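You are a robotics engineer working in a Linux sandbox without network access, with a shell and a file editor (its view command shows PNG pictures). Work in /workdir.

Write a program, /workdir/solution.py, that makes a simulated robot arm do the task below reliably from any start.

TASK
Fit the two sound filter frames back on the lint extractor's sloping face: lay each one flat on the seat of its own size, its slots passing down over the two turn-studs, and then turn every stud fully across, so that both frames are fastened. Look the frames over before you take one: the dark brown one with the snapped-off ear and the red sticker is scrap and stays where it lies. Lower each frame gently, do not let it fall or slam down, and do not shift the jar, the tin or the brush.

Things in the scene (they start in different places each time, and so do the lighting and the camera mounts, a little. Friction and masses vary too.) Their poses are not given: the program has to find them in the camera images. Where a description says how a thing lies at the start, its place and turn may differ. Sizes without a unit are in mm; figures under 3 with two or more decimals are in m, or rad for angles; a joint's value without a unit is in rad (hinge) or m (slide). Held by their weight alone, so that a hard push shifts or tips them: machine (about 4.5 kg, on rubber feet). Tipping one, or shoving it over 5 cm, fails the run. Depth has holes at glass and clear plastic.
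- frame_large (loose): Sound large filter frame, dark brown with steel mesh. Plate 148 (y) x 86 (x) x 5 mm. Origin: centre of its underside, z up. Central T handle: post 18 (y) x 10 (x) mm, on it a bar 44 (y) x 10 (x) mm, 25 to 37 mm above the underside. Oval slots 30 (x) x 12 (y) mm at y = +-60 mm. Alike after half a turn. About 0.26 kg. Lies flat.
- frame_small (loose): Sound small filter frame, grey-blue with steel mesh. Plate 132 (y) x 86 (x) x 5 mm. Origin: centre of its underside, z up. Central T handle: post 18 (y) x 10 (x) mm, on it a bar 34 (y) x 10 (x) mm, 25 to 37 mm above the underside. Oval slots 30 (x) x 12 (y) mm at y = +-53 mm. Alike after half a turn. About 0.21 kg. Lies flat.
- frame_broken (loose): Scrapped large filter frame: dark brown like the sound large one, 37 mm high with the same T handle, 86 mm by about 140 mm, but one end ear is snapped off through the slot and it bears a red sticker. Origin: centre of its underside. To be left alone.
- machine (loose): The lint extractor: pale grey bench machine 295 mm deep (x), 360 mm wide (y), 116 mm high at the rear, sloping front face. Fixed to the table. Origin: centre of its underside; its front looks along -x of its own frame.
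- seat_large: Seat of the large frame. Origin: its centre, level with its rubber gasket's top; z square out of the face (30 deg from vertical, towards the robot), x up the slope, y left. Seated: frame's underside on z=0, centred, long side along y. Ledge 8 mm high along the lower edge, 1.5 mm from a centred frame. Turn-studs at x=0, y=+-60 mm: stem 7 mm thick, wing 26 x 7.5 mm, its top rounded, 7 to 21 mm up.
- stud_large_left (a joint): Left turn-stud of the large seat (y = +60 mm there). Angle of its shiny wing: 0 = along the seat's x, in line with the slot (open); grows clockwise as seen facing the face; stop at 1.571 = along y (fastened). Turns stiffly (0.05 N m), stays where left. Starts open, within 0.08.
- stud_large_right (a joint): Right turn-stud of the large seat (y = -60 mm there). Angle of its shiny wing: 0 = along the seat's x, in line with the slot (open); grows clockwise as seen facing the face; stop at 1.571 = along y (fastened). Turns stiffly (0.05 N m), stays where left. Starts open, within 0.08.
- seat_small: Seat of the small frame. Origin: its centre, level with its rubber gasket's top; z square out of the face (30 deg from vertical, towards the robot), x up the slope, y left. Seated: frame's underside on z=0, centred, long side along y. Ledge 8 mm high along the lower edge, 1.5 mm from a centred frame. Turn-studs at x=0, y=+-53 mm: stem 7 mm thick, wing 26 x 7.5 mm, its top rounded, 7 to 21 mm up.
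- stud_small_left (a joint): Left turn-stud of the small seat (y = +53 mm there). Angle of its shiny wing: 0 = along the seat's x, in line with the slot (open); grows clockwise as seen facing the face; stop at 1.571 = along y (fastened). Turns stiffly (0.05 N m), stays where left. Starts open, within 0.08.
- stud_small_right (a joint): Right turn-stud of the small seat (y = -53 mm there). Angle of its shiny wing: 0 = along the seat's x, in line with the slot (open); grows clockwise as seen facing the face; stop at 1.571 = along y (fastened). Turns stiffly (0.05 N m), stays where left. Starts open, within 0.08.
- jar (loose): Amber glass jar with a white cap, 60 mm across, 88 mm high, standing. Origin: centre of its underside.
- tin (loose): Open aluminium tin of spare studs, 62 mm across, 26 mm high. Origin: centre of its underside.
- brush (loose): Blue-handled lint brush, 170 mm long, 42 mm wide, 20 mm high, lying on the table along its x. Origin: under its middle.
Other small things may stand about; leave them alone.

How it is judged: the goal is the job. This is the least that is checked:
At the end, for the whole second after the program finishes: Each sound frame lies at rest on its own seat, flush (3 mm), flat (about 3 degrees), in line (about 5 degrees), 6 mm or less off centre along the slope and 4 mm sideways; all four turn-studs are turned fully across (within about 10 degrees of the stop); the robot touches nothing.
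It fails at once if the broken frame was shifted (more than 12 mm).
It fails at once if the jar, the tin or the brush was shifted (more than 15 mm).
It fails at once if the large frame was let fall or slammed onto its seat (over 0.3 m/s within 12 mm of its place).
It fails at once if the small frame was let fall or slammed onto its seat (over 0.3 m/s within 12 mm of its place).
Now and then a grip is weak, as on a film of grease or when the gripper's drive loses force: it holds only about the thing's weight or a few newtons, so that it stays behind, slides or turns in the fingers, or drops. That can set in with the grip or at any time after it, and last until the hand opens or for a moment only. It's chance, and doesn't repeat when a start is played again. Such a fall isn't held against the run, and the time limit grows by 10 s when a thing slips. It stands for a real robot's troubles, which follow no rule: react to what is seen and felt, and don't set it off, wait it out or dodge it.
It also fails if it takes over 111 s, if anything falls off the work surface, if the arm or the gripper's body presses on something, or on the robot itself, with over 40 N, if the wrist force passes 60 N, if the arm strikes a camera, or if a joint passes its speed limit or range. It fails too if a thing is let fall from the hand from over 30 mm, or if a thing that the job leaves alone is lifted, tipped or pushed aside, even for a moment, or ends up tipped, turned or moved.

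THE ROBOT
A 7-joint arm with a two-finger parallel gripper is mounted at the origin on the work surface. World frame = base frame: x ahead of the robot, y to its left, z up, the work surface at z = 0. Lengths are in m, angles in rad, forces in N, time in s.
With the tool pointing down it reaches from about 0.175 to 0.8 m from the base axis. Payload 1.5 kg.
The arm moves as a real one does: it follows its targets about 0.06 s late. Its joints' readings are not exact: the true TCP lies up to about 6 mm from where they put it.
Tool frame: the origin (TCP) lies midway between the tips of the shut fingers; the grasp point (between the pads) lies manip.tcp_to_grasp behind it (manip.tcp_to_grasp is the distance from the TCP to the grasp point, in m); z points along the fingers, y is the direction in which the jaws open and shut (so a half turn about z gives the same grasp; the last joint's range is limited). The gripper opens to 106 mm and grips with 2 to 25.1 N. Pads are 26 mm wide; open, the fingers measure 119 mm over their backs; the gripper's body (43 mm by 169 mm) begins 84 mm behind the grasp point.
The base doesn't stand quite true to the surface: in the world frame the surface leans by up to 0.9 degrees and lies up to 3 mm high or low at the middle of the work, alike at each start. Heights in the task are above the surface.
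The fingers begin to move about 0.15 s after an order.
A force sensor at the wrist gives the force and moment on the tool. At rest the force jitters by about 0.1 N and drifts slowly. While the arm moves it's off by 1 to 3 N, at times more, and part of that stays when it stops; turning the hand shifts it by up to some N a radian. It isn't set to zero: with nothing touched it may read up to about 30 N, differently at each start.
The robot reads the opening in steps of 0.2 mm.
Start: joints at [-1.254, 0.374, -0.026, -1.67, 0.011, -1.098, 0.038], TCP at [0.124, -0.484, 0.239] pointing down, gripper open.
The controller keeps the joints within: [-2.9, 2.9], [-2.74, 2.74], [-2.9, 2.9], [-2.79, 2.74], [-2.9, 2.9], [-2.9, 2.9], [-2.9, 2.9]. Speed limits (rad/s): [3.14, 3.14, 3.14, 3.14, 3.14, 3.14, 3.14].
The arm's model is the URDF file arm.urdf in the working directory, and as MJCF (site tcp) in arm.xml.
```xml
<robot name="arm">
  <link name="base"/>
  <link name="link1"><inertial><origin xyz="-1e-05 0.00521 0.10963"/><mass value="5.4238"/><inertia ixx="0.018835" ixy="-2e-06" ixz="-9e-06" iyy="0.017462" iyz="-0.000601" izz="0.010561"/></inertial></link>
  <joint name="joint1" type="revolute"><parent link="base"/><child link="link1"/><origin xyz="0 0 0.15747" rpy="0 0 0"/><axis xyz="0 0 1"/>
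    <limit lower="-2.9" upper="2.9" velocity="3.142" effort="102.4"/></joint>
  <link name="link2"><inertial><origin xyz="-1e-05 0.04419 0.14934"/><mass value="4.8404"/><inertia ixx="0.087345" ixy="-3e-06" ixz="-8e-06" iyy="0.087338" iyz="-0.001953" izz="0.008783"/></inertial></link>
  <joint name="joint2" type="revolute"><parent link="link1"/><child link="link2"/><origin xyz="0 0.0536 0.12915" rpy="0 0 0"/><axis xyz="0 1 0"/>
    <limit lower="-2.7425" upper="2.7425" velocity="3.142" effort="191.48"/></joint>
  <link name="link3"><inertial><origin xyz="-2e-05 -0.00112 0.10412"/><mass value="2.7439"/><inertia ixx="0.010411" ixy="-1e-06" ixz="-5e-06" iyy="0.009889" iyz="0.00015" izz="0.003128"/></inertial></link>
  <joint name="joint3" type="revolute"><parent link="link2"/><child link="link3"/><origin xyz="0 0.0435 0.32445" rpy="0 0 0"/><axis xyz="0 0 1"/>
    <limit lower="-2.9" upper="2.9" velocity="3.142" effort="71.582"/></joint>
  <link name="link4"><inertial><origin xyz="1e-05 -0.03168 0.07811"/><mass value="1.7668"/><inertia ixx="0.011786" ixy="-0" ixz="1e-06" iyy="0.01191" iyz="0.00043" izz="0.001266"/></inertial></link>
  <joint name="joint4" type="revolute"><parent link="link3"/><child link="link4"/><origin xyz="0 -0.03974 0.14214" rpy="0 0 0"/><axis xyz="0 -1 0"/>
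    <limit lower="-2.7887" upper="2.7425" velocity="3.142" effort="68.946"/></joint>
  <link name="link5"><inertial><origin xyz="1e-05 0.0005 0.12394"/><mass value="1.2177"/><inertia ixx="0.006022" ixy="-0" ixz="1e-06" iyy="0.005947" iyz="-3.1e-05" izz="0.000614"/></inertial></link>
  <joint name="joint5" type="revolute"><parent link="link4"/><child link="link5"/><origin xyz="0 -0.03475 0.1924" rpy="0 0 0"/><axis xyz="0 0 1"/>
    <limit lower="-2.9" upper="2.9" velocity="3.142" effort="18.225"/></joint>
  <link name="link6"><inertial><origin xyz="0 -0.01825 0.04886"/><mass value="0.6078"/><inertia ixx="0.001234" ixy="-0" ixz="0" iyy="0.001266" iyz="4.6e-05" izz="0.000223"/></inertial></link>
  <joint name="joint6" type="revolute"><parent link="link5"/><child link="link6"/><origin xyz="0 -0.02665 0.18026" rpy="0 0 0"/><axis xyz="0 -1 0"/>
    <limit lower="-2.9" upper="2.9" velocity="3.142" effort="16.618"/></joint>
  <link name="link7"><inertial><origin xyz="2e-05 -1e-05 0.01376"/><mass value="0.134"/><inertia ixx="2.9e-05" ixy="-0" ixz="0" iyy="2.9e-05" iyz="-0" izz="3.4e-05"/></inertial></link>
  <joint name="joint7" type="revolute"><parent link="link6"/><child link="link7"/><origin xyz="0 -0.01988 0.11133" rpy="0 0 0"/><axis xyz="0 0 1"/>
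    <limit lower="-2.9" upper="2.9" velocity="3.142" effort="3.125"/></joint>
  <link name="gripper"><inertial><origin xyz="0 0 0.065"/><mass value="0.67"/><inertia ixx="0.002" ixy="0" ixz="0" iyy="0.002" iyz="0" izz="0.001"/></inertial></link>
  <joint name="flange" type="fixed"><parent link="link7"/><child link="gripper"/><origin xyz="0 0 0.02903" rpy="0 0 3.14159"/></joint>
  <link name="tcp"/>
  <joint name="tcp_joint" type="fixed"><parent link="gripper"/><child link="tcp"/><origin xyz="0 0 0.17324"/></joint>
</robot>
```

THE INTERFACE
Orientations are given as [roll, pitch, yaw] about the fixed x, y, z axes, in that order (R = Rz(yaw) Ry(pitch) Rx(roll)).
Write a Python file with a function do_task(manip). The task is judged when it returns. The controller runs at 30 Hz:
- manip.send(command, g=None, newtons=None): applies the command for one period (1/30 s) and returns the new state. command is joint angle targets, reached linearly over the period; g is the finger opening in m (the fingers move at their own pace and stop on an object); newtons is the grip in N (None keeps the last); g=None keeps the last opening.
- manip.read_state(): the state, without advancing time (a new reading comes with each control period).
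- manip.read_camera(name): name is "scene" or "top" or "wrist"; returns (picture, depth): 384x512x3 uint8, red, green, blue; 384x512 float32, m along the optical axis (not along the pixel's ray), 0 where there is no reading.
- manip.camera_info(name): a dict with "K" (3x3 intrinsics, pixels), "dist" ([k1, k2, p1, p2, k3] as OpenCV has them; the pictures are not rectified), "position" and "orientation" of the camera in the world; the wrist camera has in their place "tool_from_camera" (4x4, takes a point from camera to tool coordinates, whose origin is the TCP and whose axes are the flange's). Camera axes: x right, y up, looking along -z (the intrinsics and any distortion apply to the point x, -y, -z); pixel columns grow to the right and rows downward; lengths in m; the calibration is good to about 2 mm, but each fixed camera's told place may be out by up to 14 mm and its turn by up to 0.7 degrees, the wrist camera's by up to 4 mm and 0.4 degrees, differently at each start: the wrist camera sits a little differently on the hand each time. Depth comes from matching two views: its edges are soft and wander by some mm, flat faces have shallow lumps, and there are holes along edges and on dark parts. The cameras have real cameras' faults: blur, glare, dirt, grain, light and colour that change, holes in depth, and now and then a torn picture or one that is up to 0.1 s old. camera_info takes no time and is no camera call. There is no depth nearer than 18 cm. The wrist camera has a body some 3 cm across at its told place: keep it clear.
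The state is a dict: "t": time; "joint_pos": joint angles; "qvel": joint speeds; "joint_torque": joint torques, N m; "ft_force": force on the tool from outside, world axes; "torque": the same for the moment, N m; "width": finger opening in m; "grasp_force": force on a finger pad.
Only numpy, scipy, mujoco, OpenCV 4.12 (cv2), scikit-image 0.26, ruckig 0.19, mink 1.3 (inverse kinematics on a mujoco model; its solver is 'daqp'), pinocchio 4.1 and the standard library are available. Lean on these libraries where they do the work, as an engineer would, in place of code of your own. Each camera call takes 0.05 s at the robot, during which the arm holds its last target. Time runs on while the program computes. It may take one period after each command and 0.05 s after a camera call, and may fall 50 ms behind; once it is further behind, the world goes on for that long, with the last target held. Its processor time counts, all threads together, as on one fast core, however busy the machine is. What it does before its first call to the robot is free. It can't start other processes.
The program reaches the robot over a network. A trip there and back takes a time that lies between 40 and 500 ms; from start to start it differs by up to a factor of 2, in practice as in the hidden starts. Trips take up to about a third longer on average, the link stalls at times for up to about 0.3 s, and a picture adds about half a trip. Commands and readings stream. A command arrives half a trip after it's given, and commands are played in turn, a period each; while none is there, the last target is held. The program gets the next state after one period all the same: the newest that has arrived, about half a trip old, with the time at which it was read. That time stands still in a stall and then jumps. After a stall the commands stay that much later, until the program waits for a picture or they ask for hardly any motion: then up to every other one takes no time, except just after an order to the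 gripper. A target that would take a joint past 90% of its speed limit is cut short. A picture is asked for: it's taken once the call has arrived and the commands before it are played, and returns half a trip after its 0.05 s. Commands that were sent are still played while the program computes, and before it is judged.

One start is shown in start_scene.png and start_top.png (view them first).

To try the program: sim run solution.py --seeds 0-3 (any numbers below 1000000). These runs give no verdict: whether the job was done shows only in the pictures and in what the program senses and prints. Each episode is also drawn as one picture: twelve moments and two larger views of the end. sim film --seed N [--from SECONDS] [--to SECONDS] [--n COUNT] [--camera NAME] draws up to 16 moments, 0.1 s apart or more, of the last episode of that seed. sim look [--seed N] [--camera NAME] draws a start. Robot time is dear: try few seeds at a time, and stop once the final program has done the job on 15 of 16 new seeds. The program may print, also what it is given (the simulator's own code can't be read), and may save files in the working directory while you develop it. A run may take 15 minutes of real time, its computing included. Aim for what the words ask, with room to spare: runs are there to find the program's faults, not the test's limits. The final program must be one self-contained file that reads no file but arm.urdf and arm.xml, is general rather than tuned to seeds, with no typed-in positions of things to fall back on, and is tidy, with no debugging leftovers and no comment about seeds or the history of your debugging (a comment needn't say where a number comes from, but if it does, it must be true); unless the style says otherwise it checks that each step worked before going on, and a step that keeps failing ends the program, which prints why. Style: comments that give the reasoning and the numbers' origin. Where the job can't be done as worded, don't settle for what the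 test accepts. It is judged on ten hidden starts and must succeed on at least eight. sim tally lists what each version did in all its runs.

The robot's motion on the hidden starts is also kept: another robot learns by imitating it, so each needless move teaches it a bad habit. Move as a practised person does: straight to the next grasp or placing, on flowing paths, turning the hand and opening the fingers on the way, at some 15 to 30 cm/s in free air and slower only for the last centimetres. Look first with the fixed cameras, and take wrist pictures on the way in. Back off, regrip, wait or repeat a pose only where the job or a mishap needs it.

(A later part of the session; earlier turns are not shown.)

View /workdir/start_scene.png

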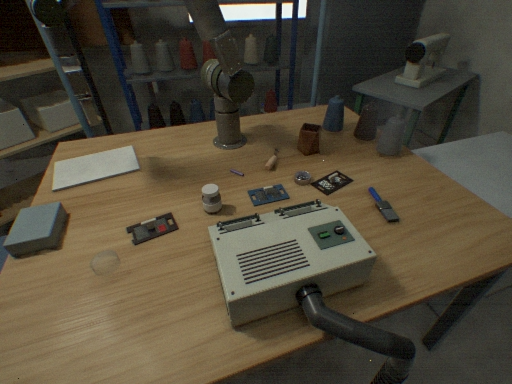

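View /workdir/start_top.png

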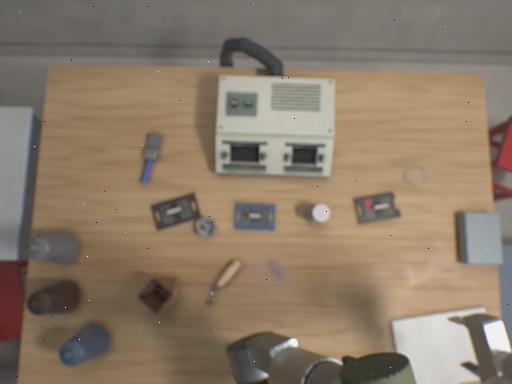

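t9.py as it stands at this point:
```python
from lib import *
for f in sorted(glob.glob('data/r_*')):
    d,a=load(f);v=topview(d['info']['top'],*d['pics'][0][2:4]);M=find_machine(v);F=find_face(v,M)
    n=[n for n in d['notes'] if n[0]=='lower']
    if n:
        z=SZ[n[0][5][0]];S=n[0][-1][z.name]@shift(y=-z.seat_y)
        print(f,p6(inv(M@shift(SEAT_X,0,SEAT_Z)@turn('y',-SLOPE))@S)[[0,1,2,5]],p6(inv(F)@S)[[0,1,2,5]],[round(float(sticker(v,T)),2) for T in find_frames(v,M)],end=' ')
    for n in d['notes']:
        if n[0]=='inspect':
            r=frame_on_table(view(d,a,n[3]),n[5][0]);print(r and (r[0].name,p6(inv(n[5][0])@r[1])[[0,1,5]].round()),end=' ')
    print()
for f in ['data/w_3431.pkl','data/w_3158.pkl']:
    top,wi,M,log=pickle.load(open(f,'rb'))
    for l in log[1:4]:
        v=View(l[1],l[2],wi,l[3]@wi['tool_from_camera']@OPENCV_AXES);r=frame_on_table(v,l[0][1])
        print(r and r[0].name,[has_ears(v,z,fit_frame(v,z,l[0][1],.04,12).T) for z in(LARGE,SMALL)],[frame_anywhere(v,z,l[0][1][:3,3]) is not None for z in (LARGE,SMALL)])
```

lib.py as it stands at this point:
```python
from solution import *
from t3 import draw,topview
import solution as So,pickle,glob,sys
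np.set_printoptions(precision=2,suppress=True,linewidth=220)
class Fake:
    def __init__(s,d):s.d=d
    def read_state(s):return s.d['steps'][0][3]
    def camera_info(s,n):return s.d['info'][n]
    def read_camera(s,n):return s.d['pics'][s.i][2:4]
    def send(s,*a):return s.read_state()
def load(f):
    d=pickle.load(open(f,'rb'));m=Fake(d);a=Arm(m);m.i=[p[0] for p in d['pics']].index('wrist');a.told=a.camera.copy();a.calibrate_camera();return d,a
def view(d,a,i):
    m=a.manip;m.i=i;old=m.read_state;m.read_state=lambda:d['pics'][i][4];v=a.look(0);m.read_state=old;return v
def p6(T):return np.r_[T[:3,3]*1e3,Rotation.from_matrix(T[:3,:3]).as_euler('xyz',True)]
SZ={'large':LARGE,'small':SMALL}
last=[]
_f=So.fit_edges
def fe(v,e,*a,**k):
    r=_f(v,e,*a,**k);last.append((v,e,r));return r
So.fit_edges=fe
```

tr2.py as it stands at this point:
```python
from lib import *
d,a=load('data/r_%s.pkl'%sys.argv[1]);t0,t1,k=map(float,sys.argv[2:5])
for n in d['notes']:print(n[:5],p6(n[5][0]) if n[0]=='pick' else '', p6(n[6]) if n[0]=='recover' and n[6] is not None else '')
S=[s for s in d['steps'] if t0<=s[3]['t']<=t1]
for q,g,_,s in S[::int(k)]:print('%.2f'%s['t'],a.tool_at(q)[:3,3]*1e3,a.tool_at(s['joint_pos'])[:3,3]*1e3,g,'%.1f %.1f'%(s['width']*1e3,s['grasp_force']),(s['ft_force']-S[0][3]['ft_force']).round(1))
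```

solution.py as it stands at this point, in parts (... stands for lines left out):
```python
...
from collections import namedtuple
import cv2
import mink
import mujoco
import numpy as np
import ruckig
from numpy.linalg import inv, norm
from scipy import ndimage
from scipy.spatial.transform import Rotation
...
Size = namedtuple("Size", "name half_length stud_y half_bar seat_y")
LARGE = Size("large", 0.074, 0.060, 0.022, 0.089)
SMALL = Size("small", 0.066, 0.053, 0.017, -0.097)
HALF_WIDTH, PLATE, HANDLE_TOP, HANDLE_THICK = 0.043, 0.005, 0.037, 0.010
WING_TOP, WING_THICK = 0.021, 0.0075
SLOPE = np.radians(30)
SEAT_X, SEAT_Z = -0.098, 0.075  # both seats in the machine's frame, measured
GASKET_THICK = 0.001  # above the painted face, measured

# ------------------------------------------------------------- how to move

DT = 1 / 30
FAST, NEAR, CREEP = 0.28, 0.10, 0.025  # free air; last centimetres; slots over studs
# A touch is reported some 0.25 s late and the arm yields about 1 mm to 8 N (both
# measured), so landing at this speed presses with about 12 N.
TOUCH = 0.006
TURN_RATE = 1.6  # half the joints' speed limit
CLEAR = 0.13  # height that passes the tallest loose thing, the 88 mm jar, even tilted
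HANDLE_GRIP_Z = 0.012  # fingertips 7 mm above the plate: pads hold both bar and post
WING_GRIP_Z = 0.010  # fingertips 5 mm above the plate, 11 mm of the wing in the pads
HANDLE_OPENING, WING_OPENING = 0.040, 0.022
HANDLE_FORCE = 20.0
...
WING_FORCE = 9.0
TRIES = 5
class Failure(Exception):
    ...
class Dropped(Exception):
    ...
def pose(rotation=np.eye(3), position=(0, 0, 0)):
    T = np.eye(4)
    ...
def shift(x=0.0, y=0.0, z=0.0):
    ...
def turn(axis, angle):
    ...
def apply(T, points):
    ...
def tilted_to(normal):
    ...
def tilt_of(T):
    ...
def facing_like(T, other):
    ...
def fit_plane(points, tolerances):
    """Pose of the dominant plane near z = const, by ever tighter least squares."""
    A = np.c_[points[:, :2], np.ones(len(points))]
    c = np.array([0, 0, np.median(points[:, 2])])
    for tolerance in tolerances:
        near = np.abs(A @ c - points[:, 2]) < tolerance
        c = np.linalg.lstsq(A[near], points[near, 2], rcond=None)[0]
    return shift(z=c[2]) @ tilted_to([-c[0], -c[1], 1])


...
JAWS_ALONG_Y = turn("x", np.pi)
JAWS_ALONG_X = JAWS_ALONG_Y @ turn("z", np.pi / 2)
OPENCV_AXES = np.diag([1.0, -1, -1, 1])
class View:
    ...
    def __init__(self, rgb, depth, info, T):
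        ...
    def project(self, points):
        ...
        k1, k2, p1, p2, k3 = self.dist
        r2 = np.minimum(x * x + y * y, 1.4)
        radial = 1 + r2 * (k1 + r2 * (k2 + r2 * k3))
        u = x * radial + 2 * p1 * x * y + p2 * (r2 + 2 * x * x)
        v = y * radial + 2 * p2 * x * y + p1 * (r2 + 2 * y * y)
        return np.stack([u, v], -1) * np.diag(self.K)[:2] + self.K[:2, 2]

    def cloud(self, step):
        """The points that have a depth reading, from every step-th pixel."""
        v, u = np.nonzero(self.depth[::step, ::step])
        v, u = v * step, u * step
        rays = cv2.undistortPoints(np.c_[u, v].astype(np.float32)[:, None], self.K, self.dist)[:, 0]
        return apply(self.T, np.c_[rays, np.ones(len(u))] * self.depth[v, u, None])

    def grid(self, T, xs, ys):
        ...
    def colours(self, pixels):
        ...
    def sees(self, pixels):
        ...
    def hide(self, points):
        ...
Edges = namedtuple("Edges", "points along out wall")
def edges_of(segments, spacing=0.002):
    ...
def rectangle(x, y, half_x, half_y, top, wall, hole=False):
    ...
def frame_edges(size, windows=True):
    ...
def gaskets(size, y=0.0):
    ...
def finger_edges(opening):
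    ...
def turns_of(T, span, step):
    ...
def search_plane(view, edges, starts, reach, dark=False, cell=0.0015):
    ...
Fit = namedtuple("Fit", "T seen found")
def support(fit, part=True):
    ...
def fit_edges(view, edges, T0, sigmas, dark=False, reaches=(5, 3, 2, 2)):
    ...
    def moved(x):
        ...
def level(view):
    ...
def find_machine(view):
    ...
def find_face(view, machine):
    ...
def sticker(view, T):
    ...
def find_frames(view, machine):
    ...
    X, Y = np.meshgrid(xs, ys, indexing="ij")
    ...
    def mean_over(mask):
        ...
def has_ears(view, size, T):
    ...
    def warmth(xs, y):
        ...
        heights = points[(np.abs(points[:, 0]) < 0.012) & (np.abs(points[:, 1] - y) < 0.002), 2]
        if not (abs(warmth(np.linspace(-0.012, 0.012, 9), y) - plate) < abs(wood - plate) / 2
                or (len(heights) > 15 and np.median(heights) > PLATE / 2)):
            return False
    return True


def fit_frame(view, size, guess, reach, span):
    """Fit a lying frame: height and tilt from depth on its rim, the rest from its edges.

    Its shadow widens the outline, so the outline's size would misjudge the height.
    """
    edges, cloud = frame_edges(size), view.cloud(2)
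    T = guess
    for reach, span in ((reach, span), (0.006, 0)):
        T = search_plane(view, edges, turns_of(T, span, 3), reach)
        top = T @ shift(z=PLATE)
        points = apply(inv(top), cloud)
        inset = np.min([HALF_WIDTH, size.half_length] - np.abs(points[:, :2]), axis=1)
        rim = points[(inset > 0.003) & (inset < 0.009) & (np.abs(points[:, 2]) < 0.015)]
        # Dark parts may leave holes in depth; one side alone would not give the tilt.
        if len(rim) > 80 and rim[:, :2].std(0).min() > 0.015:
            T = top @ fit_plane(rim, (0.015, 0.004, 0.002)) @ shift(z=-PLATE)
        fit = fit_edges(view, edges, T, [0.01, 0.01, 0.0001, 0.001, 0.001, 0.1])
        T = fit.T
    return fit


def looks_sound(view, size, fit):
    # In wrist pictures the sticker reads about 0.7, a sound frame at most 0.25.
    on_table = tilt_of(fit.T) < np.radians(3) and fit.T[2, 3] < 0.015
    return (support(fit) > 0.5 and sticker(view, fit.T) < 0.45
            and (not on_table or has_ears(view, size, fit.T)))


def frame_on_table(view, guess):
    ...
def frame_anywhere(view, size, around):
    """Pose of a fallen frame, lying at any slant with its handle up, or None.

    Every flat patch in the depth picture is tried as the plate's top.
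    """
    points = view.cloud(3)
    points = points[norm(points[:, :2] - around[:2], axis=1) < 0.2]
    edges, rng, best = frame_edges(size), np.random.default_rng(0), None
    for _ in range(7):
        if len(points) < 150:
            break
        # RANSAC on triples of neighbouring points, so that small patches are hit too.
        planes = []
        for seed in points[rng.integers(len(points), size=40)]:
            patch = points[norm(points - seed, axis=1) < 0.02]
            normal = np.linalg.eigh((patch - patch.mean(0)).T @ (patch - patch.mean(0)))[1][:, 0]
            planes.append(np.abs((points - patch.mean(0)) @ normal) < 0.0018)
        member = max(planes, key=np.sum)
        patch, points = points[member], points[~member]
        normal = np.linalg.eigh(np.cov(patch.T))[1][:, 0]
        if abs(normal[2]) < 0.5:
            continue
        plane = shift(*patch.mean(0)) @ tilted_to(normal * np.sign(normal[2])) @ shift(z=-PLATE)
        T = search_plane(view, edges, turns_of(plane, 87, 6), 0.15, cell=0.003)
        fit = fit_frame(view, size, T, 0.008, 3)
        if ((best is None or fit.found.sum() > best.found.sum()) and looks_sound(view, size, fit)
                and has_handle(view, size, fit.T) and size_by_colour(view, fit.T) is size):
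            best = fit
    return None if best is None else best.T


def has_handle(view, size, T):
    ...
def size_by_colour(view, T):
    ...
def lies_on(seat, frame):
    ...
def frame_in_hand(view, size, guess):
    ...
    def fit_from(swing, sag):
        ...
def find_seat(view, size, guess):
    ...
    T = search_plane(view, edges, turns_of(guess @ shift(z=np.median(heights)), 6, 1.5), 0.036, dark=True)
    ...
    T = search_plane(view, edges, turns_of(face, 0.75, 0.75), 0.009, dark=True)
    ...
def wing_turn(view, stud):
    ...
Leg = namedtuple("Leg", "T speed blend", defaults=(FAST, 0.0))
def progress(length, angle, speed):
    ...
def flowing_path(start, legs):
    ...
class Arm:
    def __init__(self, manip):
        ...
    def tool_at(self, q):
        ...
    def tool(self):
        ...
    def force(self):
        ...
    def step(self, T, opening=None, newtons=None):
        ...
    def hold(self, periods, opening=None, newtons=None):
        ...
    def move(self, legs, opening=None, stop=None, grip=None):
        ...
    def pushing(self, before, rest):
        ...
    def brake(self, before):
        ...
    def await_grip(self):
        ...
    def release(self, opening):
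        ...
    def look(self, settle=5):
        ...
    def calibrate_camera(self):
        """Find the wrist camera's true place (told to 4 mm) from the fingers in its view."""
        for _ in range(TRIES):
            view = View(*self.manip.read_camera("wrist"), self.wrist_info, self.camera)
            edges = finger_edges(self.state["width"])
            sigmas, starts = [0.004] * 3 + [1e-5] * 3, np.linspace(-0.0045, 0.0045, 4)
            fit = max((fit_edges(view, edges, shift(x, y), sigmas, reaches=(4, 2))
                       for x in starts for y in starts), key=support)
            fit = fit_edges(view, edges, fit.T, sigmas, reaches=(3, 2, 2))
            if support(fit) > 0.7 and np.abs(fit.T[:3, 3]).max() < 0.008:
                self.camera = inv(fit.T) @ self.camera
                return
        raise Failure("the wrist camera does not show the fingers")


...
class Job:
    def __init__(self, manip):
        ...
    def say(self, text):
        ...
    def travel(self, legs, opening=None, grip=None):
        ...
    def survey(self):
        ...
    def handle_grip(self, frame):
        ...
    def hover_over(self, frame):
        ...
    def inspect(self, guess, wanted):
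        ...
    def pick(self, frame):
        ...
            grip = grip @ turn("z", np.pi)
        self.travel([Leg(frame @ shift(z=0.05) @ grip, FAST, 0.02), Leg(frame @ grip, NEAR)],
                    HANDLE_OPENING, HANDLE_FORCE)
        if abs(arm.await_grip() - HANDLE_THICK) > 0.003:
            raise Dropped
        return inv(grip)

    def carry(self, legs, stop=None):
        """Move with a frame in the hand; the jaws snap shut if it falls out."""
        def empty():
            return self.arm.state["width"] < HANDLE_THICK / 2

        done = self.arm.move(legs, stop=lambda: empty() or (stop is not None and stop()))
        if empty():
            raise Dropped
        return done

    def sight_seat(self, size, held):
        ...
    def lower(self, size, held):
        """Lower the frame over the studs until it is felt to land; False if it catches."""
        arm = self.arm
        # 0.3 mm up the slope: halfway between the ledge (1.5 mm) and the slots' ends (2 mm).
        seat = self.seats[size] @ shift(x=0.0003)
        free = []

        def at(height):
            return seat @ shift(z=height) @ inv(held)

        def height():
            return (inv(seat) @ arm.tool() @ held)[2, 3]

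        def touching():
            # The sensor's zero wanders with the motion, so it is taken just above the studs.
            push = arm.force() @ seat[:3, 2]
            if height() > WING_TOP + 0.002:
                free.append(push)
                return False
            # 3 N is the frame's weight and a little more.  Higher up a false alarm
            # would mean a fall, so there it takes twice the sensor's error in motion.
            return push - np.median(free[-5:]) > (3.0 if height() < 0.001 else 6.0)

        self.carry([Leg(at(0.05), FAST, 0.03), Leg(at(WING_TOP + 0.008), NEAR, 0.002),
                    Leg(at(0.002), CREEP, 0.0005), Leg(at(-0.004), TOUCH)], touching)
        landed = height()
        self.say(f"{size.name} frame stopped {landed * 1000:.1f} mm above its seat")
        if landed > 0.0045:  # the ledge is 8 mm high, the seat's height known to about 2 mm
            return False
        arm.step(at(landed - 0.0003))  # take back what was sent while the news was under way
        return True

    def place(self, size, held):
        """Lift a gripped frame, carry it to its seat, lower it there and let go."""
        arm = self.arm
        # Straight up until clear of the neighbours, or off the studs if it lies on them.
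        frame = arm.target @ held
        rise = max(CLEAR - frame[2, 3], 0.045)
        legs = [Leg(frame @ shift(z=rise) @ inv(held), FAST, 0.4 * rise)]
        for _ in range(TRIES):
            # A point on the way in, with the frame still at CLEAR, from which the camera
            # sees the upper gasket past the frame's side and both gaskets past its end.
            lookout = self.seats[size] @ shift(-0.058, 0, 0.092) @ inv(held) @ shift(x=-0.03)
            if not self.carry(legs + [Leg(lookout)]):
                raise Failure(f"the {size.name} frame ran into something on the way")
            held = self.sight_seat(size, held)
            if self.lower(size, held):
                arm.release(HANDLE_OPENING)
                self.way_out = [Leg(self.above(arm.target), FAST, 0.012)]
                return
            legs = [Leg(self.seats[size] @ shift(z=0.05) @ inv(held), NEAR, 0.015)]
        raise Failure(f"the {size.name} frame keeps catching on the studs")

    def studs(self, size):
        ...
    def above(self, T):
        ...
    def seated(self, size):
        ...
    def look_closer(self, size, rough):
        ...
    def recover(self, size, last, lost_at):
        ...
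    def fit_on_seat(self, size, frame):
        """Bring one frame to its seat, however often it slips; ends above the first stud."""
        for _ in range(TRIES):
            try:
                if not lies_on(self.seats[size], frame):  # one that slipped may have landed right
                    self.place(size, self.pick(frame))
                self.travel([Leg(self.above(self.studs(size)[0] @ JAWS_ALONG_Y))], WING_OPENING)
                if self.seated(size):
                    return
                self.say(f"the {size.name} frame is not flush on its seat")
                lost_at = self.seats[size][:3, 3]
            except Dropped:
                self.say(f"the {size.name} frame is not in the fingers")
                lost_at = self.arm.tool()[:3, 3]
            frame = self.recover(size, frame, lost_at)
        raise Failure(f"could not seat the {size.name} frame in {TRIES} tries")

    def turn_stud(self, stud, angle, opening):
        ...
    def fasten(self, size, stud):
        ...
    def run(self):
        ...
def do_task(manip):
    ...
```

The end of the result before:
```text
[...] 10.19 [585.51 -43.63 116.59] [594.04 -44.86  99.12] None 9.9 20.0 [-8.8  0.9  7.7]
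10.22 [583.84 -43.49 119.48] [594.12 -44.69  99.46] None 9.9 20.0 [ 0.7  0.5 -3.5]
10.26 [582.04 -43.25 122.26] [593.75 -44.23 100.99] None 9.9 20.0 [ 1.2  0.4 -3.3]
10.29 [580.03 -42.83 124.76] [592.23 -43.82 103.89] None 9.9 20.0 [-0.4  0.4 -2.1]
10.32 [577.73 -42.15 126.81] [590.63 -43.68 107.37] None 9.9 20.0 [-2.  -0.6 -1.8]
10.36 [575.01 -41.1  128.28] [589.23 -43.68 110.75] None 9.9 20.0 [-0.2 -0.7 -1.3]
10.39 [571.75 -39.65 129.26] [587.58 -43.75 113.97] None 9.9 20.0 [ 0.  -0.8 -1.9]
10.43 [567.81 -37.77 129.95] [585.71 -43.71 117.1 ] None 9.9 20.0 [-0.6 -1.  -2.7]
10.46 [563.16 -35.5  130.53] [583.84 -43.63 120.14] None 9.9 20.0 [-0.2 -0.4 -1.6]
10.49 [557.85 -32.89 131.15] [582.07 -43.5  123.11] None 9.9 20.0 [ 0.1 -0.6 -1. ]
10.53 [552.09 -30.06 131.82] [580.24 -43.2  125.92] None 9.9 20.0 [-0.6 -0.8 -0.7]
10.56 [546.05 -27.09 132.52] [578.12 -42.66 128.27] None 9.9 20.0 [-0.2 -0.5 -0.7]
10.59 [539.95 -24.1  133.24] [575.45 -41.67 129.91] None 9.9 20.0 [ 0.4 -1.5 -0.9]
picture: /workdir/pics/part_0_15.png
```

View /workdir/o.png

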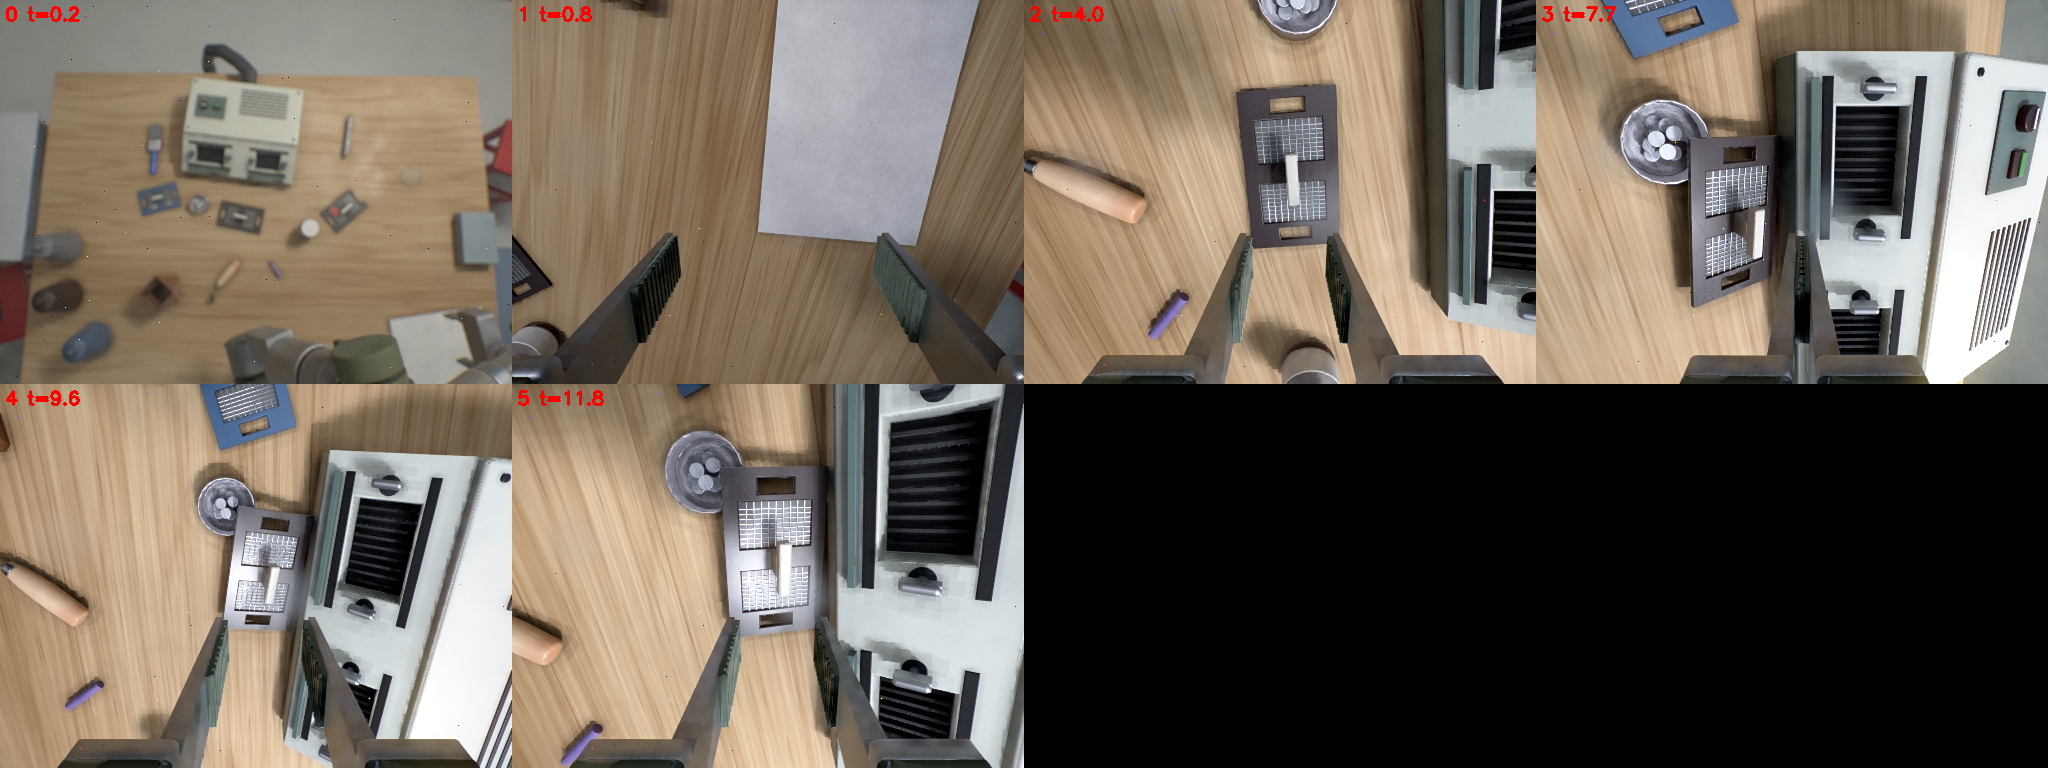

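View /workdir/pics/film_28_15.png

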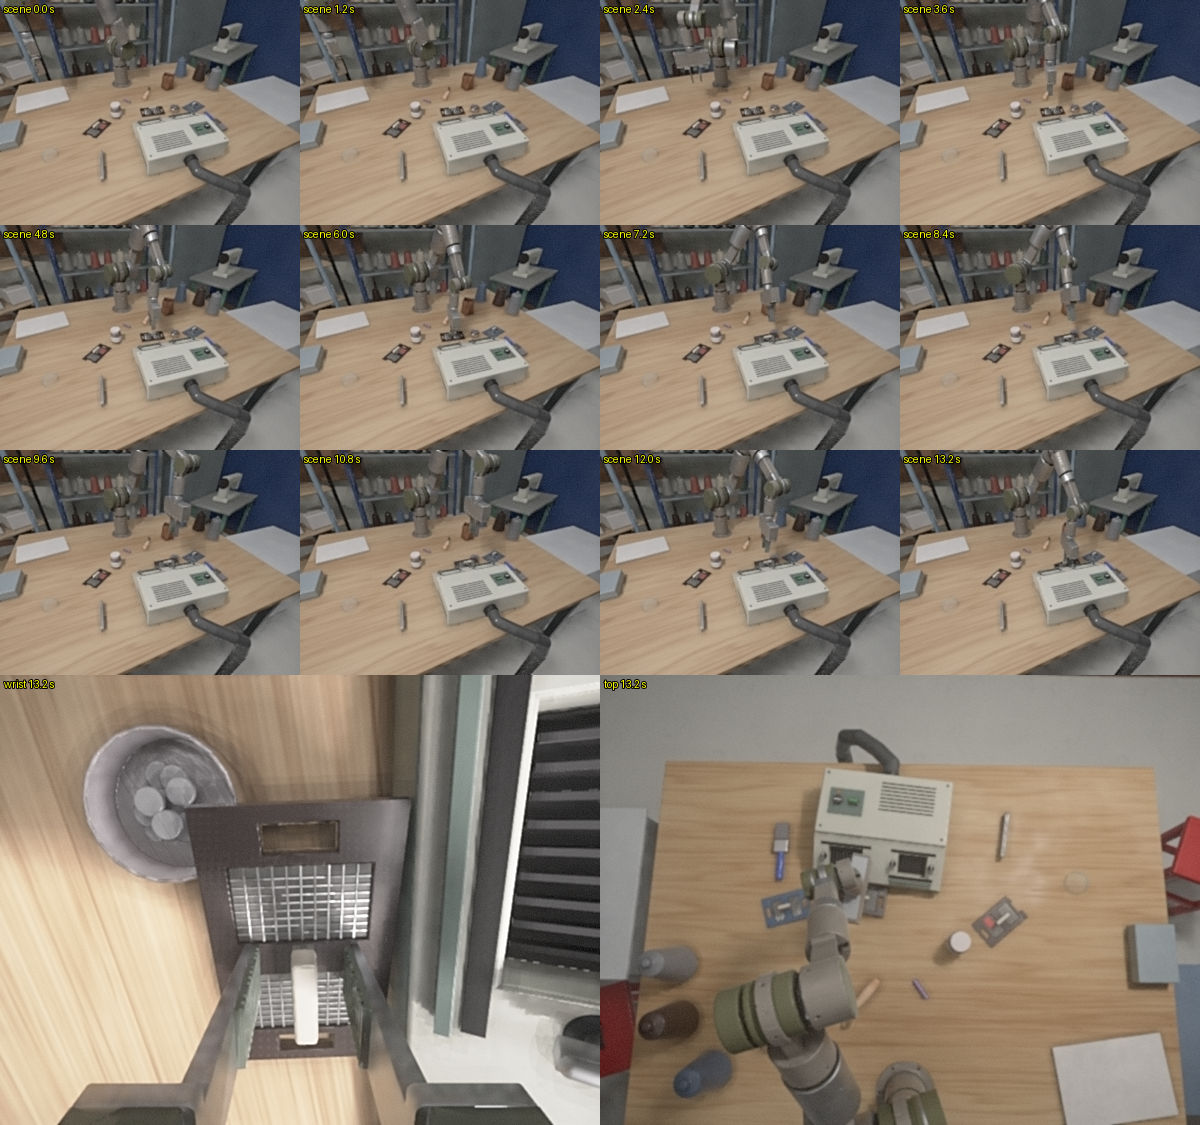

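```bash
cd /workdir; python - <<'E'
exec(open('ed.py').read())
between("    def cloud(","    def grid(",'''    def points_at(self, pixels):
        """The points seen at those of the pixels that have a depth reading."""
        u, v = np.clip(np.round(pixels).astype(int), 0, np.array(self.depth.shape[::-1]) - 1).T
        u, v = u[self.depth[v, u] > 0], v[self.depth[v, u] > 0]
        if len(u) == 0:
            return np.zeros((0, 3))
        rays = cv2.undistortPoints(np.c_[u, v].astype(np.float32)[:, None], self.K, self.dist)[:, 0]
        return apply(self.T, np.c_[rays, np.ones(len(u))] * self.depth[v, u, None])

    def cloud(self, step):
        """The points seen at every step-th pixel."""
        return self.points_at(np.argwhere(self.depth[::step, ::step])[:, ::-1] * step)

''')
between("def fit_frame","def looks_sound",'''def rim_points(view, size, T):
    """What depth shows where a frame at T has its rim, relative to the plate's top."""
    top = T @ shift(z=PLATE)
    x, y = np.mgrid[-0.04:0.0401:0.002, -0.07:0.0701:0.002].reshape(2, -1)
    rim = ((np.abs(x) > 0.033) | ((np.abs(x) > 0.019) & (np.abs(y) > size.stud_y - 0.008))) \\
        & (np.abs(y) < size.half_length - 0.003)
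    return apply(inv(top), view.points_at(view.project(apply(top, np.c_[x, y, 0 * x][rim]))))


def fit_frame(view, size, guess, reach, span):
    """Fit a lying frame: height and tilt from depth on its rim, the rest from its edges.

    Its shadow widens the outline, so the outline's size would misjudge the height.
    """
    edges, T = frame_edges(size), guess
    for reach, span in ((reach, span), (0.009, 3), (0.003, 0)):
        T = search_plane(view, edges, turns_of(T, span, 3), reach)
        rim = rim_points(view, size, T)
        rim = rim[np.abs(rim[:, 2]) < 0.06]
        # Dark parts may leave holes in depth; one side alone would not give the tilt.
        if len(rim) > 80 and rim[:, :2].std(0).min() > 0.015:
            T = T @ shift(z=PLATE) @ fit_plane(rim, (0.06, 0.015, 0.006, 0.003, 0.002)) @ shift(z=-PLATE)
    return fit_edges(view, edges, T, [0.01, 0.01, 0.0001, 0.001, 0.001, 0.1])


''')
rep('''    return (support(fit) > 0.5 and sticker(view, fit.T) < 0.45
''','''    rim = rim_points(view, size, fit.T)[:, 2]
    return (support(fit) > 0.5 and sticker(view, fit.T) < 0.45
            and (len(rim) < 80 or np.mean(np.abs(rim) < 0.003) > 0.7)
''')
rep('''        c = np.linalg.lstsq(A[near], points[near, 2], rcond=None)[0]
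''','''        if near.sum() > 10:
            c = np.linalg.lstsq(A[near], points[near, 2], rcond=None)[0]
''')
rep("fit = fit_frame(view, size, T, 0.008, 3)","fit = fit_frame(view, size, T, 0.003, 0)")
between("    def pick(","    def carry(",'''    def pick(self, frame, wary):
        """Grip the handle; returns the frame's pose in the tool frame.

        A frame that has fallen may lie loosely on something: the hand then
        feels its way over the last 15 mm and grips wherever it touches.
        """
        arm = self.arm
        frame = facing_like(frame, self.seats[LARGE])
        grip = shift(z=HANDLE_GRIP_Z) @ JAWS_ALONG_X
        if (frame @ grip)[:3, 0] @ arm.target[:3, 0] < 0:
            grip = grip @ turn("z", np.pi)
        over = Leg(frame @ shift(z=0.05) @ grip, FAST, 0.02)
        if wary:
            rest = arm.force()
            self.travel([over, Leg(frame @ shift(z=0.015) @ grip, NEAR)], HANDLE_OPENING)
            if not arm.move([Leg(frame @ grip, CREEP)], stop=lambda: norm(arm.force() - rest) > 7):
                arm.step(arm.tool() @ shift(z=-0.002))
            arm.hold(1, 0.0, HANDLE_FORCE)
        else:
            self.travel([over, Leg(frame @ grip, NEAR)], HANDLE_OPENING, HANDLE_FORCE)
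        if abs(arm.await_grip() - HANDLE_THICK) > 0.003:
            raise Dropped
        return inv(grip)

''')
rep('''        for _ in range(TRIES):
            try:''','''        wary = False
        for _ in range(TRIES):
            try:''')
rep("self.pick(frame))","self.pick(frame, wary))")
rep('''            frame = self.recover(size, frame, lost_at)
''','''            frame = self.recover(size, frame, lost_at)
            wary = frame[2, 3] > 0.015 or tilt_of(frame) > np.radians(3)
''')
rep('''        if landed > 0.0045:  # the ledge is 8 mm high, the seat's height known to about 2 mm
            return False
        arm.step(at(landed - 0.0003))  # take back what was sent while the news was under way
        return True
''','''        arm.step(at(landed))  # take back what was sent while the news was under way
        return landed < 0.0045  # the ledge is 8 mm high, the seat's height known to about 2 mm
''')
rep("0.28, 0.10, 0.025","0.28, 0.10, 0.022")
done()
E
python t9.py | sed 's/array//g' | cut -c1-18,70-;python - <<'E'
from lib import *
import time
for f in ('33185','33530','34996','32506','35332'):
  d,a=load('data/r_%s.pkl'%f)
  for n in d['notes']:
    if n[0]=='recover':
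      z=SZ[n[5][0]];print(f,p6(n[6]))
      for p in range(n[3],n[4]):
        v=view(d,a,p);t=time.time();T=frame_anywhere(v,z,n[5][2]);t=time.time()-t
        ft=fit_frame(v,z,n[6],.02,9)
        print('  ',p,T is not None and p6(T),'%.2f'%t,p6(ft.T),'%.2f'%support(ft),looks_sound(v,z,ft),np.mean(abs(rim_points(v,z,ft.T)[:,2])<.003).round(2))
for f in glob.glob('data/r_*'):
  d,a=load(f)
  for n in d['notes']:
    if n[0]=='seated':
      z=SZ[n[5][0]];S=n[-1][z.name];v=view(d,a,n[3]);ft=fit_frame(v,z,S,.008,0);print(int(lies_on(S,ft.T)),p6(inv(S)@ft.T).round(1),end=' ')
  print()
E
```

```text
data/r_31051.pkl [[0.05, 0.08, 0.56] ('large', ([6., 4., 1.])) ('small', ([ 2.,  9., -2.])) 
data/r_31582.pkl [3 ] [0.05, 0.13, 0.6] ('small', ([ 10., -20.,  -2.])) ('large', ([ 13., -14.,  -4.])) 
data/r_31851.pkl [[0.05, 0.08, 0.57] ('small', ([16.,  2., -2.])) ('large', ([ 2., -1.,  0.])) 
data/r_32266.pkl [  0.12] [0.05, 0.03, 0.43] ('large', ([14., 19.,  1.])) ('small', ([14., 11., -3.])) 
data/r_32506.pkl [[0.06, 0.1, 0.59] ('small', ([16., 11.,  1.])) ('large', ([ 7., 13., -1.])) 
('large', ([0., 9.
('large', ([3., 1.
data/r_33435.pkl [36] [0.08, 0.08, 0.4] ('small', ([-6.,  1.,  0.])) ('large', ([-11.,  -3.,   1.])) 
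data/r_33530.pkl [[0.05, 0.08, 0.51] ('small', ([ 6., -5., -1.])) ('large', ([-3., -7., -1.])) 
data/r_33546.pkl [35] [0.07, 0.08, 0.51] ('small', ([-9., -9., -3.])) ('large', ([-17.,   5.,   0.])) 
data/r_34312.pkl [[0.05, 0.6, 0.06] ('large', ([-4.,  3.,  2.])) ('small', ([-13.,  -4.,  -0.])) 
data/r_34645.pkl [[0.07, 0.09, 0.32] ('large', ([ 2., 16., -2.])) ('small', ([ 2., 11., -1.])) 
data/r_34996.pkl [44] [0.04, 0.52, 0.06] ('small', ([ 9., -5., -0.])) ('large', ([  2., -12.,  -2.])) 
data/r_35176.pkl [[0.06, 0.08, 0.52] ('small', ([ 5., 13., -0.])) ('large', ([-3., 10., -1.])) 
data/r_35332.pkl [[0.05, 0.08, 0.62] ('large', ([17., -6., -1.])) ('small', ([ 9., -9., -1.])) 
data/r_35354.pkl [8, 0.1, 0.5] ('small', ([ 9.,  3., -4.])) ('large', ([3., 9., 3.])) 
data/r_35423.pkl [88] [0.06, 0.05, 0.57] ('small', ([-10.,   1.,  -3.])) ('large', ([-13., -10.,  -1.])) 
data/r_35746.pkl [6, 0.08, 0.54] ('small', ([7., 4., 0.])) ('large', ([ 4.,  5., -0.])) 
None [False, False
large [True, False
small [False, True
small [False, True
None [False, True]
large [True, True]
33185 [521.57 136.04  -5.76  -0.9    0.06  -9.87]
   4 [521.83 140.77  13.64   4.17  13.    -9.21] 0.81 [521.83 140.79  13.72   4.13  13.06  -9.21] 0.67 True 0.99
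   5 False 0.76 [521.3  140.65  13.07   4.29  13.11  -9.12] 0.68 True 1.0
33530 [ 438.28 -218.59   58.67   54.91   -0.05   -4.89]
   3 [ 437.51 -218.07   54.83   54.99    0.18   -4.59] 0.69 [ 437.5  -218.08   54.81   54.97    0.17   -4.59] 0.76 True 1.0
   4 [ 438.28 -218.57   58.66   54.94   -0.06   -4.9 ] 0.67 [ 438.28 -218.55   58.65   54.97   -0.08   -4.94] 0.82 True 1.0
34996 [504.53 -51.05   4.86   3.08   0.72   0.53]
   4 [505.93 -51.29   5.84   3.18   0.63   0.42] 0.79 [505.92 -51.27   5.8    3.16   0.66   0.43] 0.81 True 1.0
   5 [504.53 -51.07   4.89   3.11   0.77   0.54] 0.94 [504.53 -51.05   4.88   3.11   0.69   0.53] 0.77 True 1.0
32506 [475.3  -64.07   4.73   1.55   2.24   0.1 ]
   3 [476.13 -63.56   5.62   1.59   2.07   0.2 ] 0.98 [476.14 -63.56   5.56   1.64   2.02   0.2 ] 0.92 True 1.0
   4 [475.3  -64.08   4.76   1.55   2.21   0.1 ] 0.94 [475.31 -64.08   4.77   1.55   2.31   0.11] 0.89 True 1.0
35332 [496.92  95.95   1.42  -2.91   1.19  -1.05]
   4 [496.69  96.23   1.79  -2.86   1.49  -0.81] 0.94 [496.69  96.23   1.79  -2.85   1.46  -0.82] 0.81 True 1.0
   5 [496.93  95.94   1.48  -2.97   1.39  -1.05] 0.95 [496.93  95.93   1.51  -2.88   1.35  -1.05] 0.78 True 1.0
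1 [-2.2  0.3 -1.7  0.  -0.1 -0. ] 1 [-3.7 -0.5 -2.3 -0.   0.1 -0.3] 
1 [-0.3  0.6 -0.4  0.2  0.2 -0.2] 1 [ 1.  -0.   1.2  0.1 -0.1  0.2] 
1 [ 2.1 -0.2  0.5  0.1 -0.8  0.1] 1 [ 0.4  0.6 -0.7 -0.4 -0.2  0. ] 
1 [-3.4  1.1 -0.5  0.4  0.5 -0.1] 1 [-0.8  1.1  1.3  0.6 -0.5 -0. ] 
1 [ 0.6  0.3  1.  -0.4 -0.2  0.2] 1 [ 0.8 -0.5  0.4 -0.3 -0.6  0.2] 
1 [ 1.4 -0.2  1.2 -0.1  0.1  0. ] 1 [ 0.2  0.2  0.2  0.  -0.2  0.1] 
1 [0.2 0.5 0.7 0.2 0.1 0. ] 1 [1.2 1.2 0.1 0.4 0.  0. ] 
1 [ 1.3  0.6  0.8  0.3 -0.2 -0. ] 1 [-0.7  0.9 -0.9  0.5  0.  -0. ] 

1 [ 1.   0.8 -0.4  0.3  0.2  0.1] 1 [-0.2  1.2 -1.6  0.1  0.2  0.1] 
1 [-2.6  0.8 -0.2 -0.3 -0.  -0. ] 1 [-1.1  0.1  0.5 -0.4 -0.2  0.2] 
1 [-1.6 -0.5  0.1  0.1 -0.1  0.1] 1 [-4.   0.1 -1.3  0.4  0.2 -0.2] 
1 [ 1.3 -0.3  0.8 -0.3 -0.5  0.1] 1 [-1.4  0.9  0.4 -0.  -0.2  0.1] 
1 [-0.1 -0.2 -0.3 -0.1 -0.3 -0.1] 1 [ 1.6 -0.4  0.7 -0.1 -0.4 -0. ] 
1 [-0.2 -0.7  0.9 -0.2 -0.2  0.1] 1 [-1.8  0.7 -0.3  0.3 -0.3 -0.1] 

1 [ 0.8  0.  -0.3  0.2 -0.1  0.1] 1 [-0.2  0.3 -1.4 -0.   0.2  0.2] 
1 [ 0.2 -0.7  1.3 -0.3 -0.5  0.2] 1 [-1.3  0.5  0.9 -0.  -0.   0.1]
```

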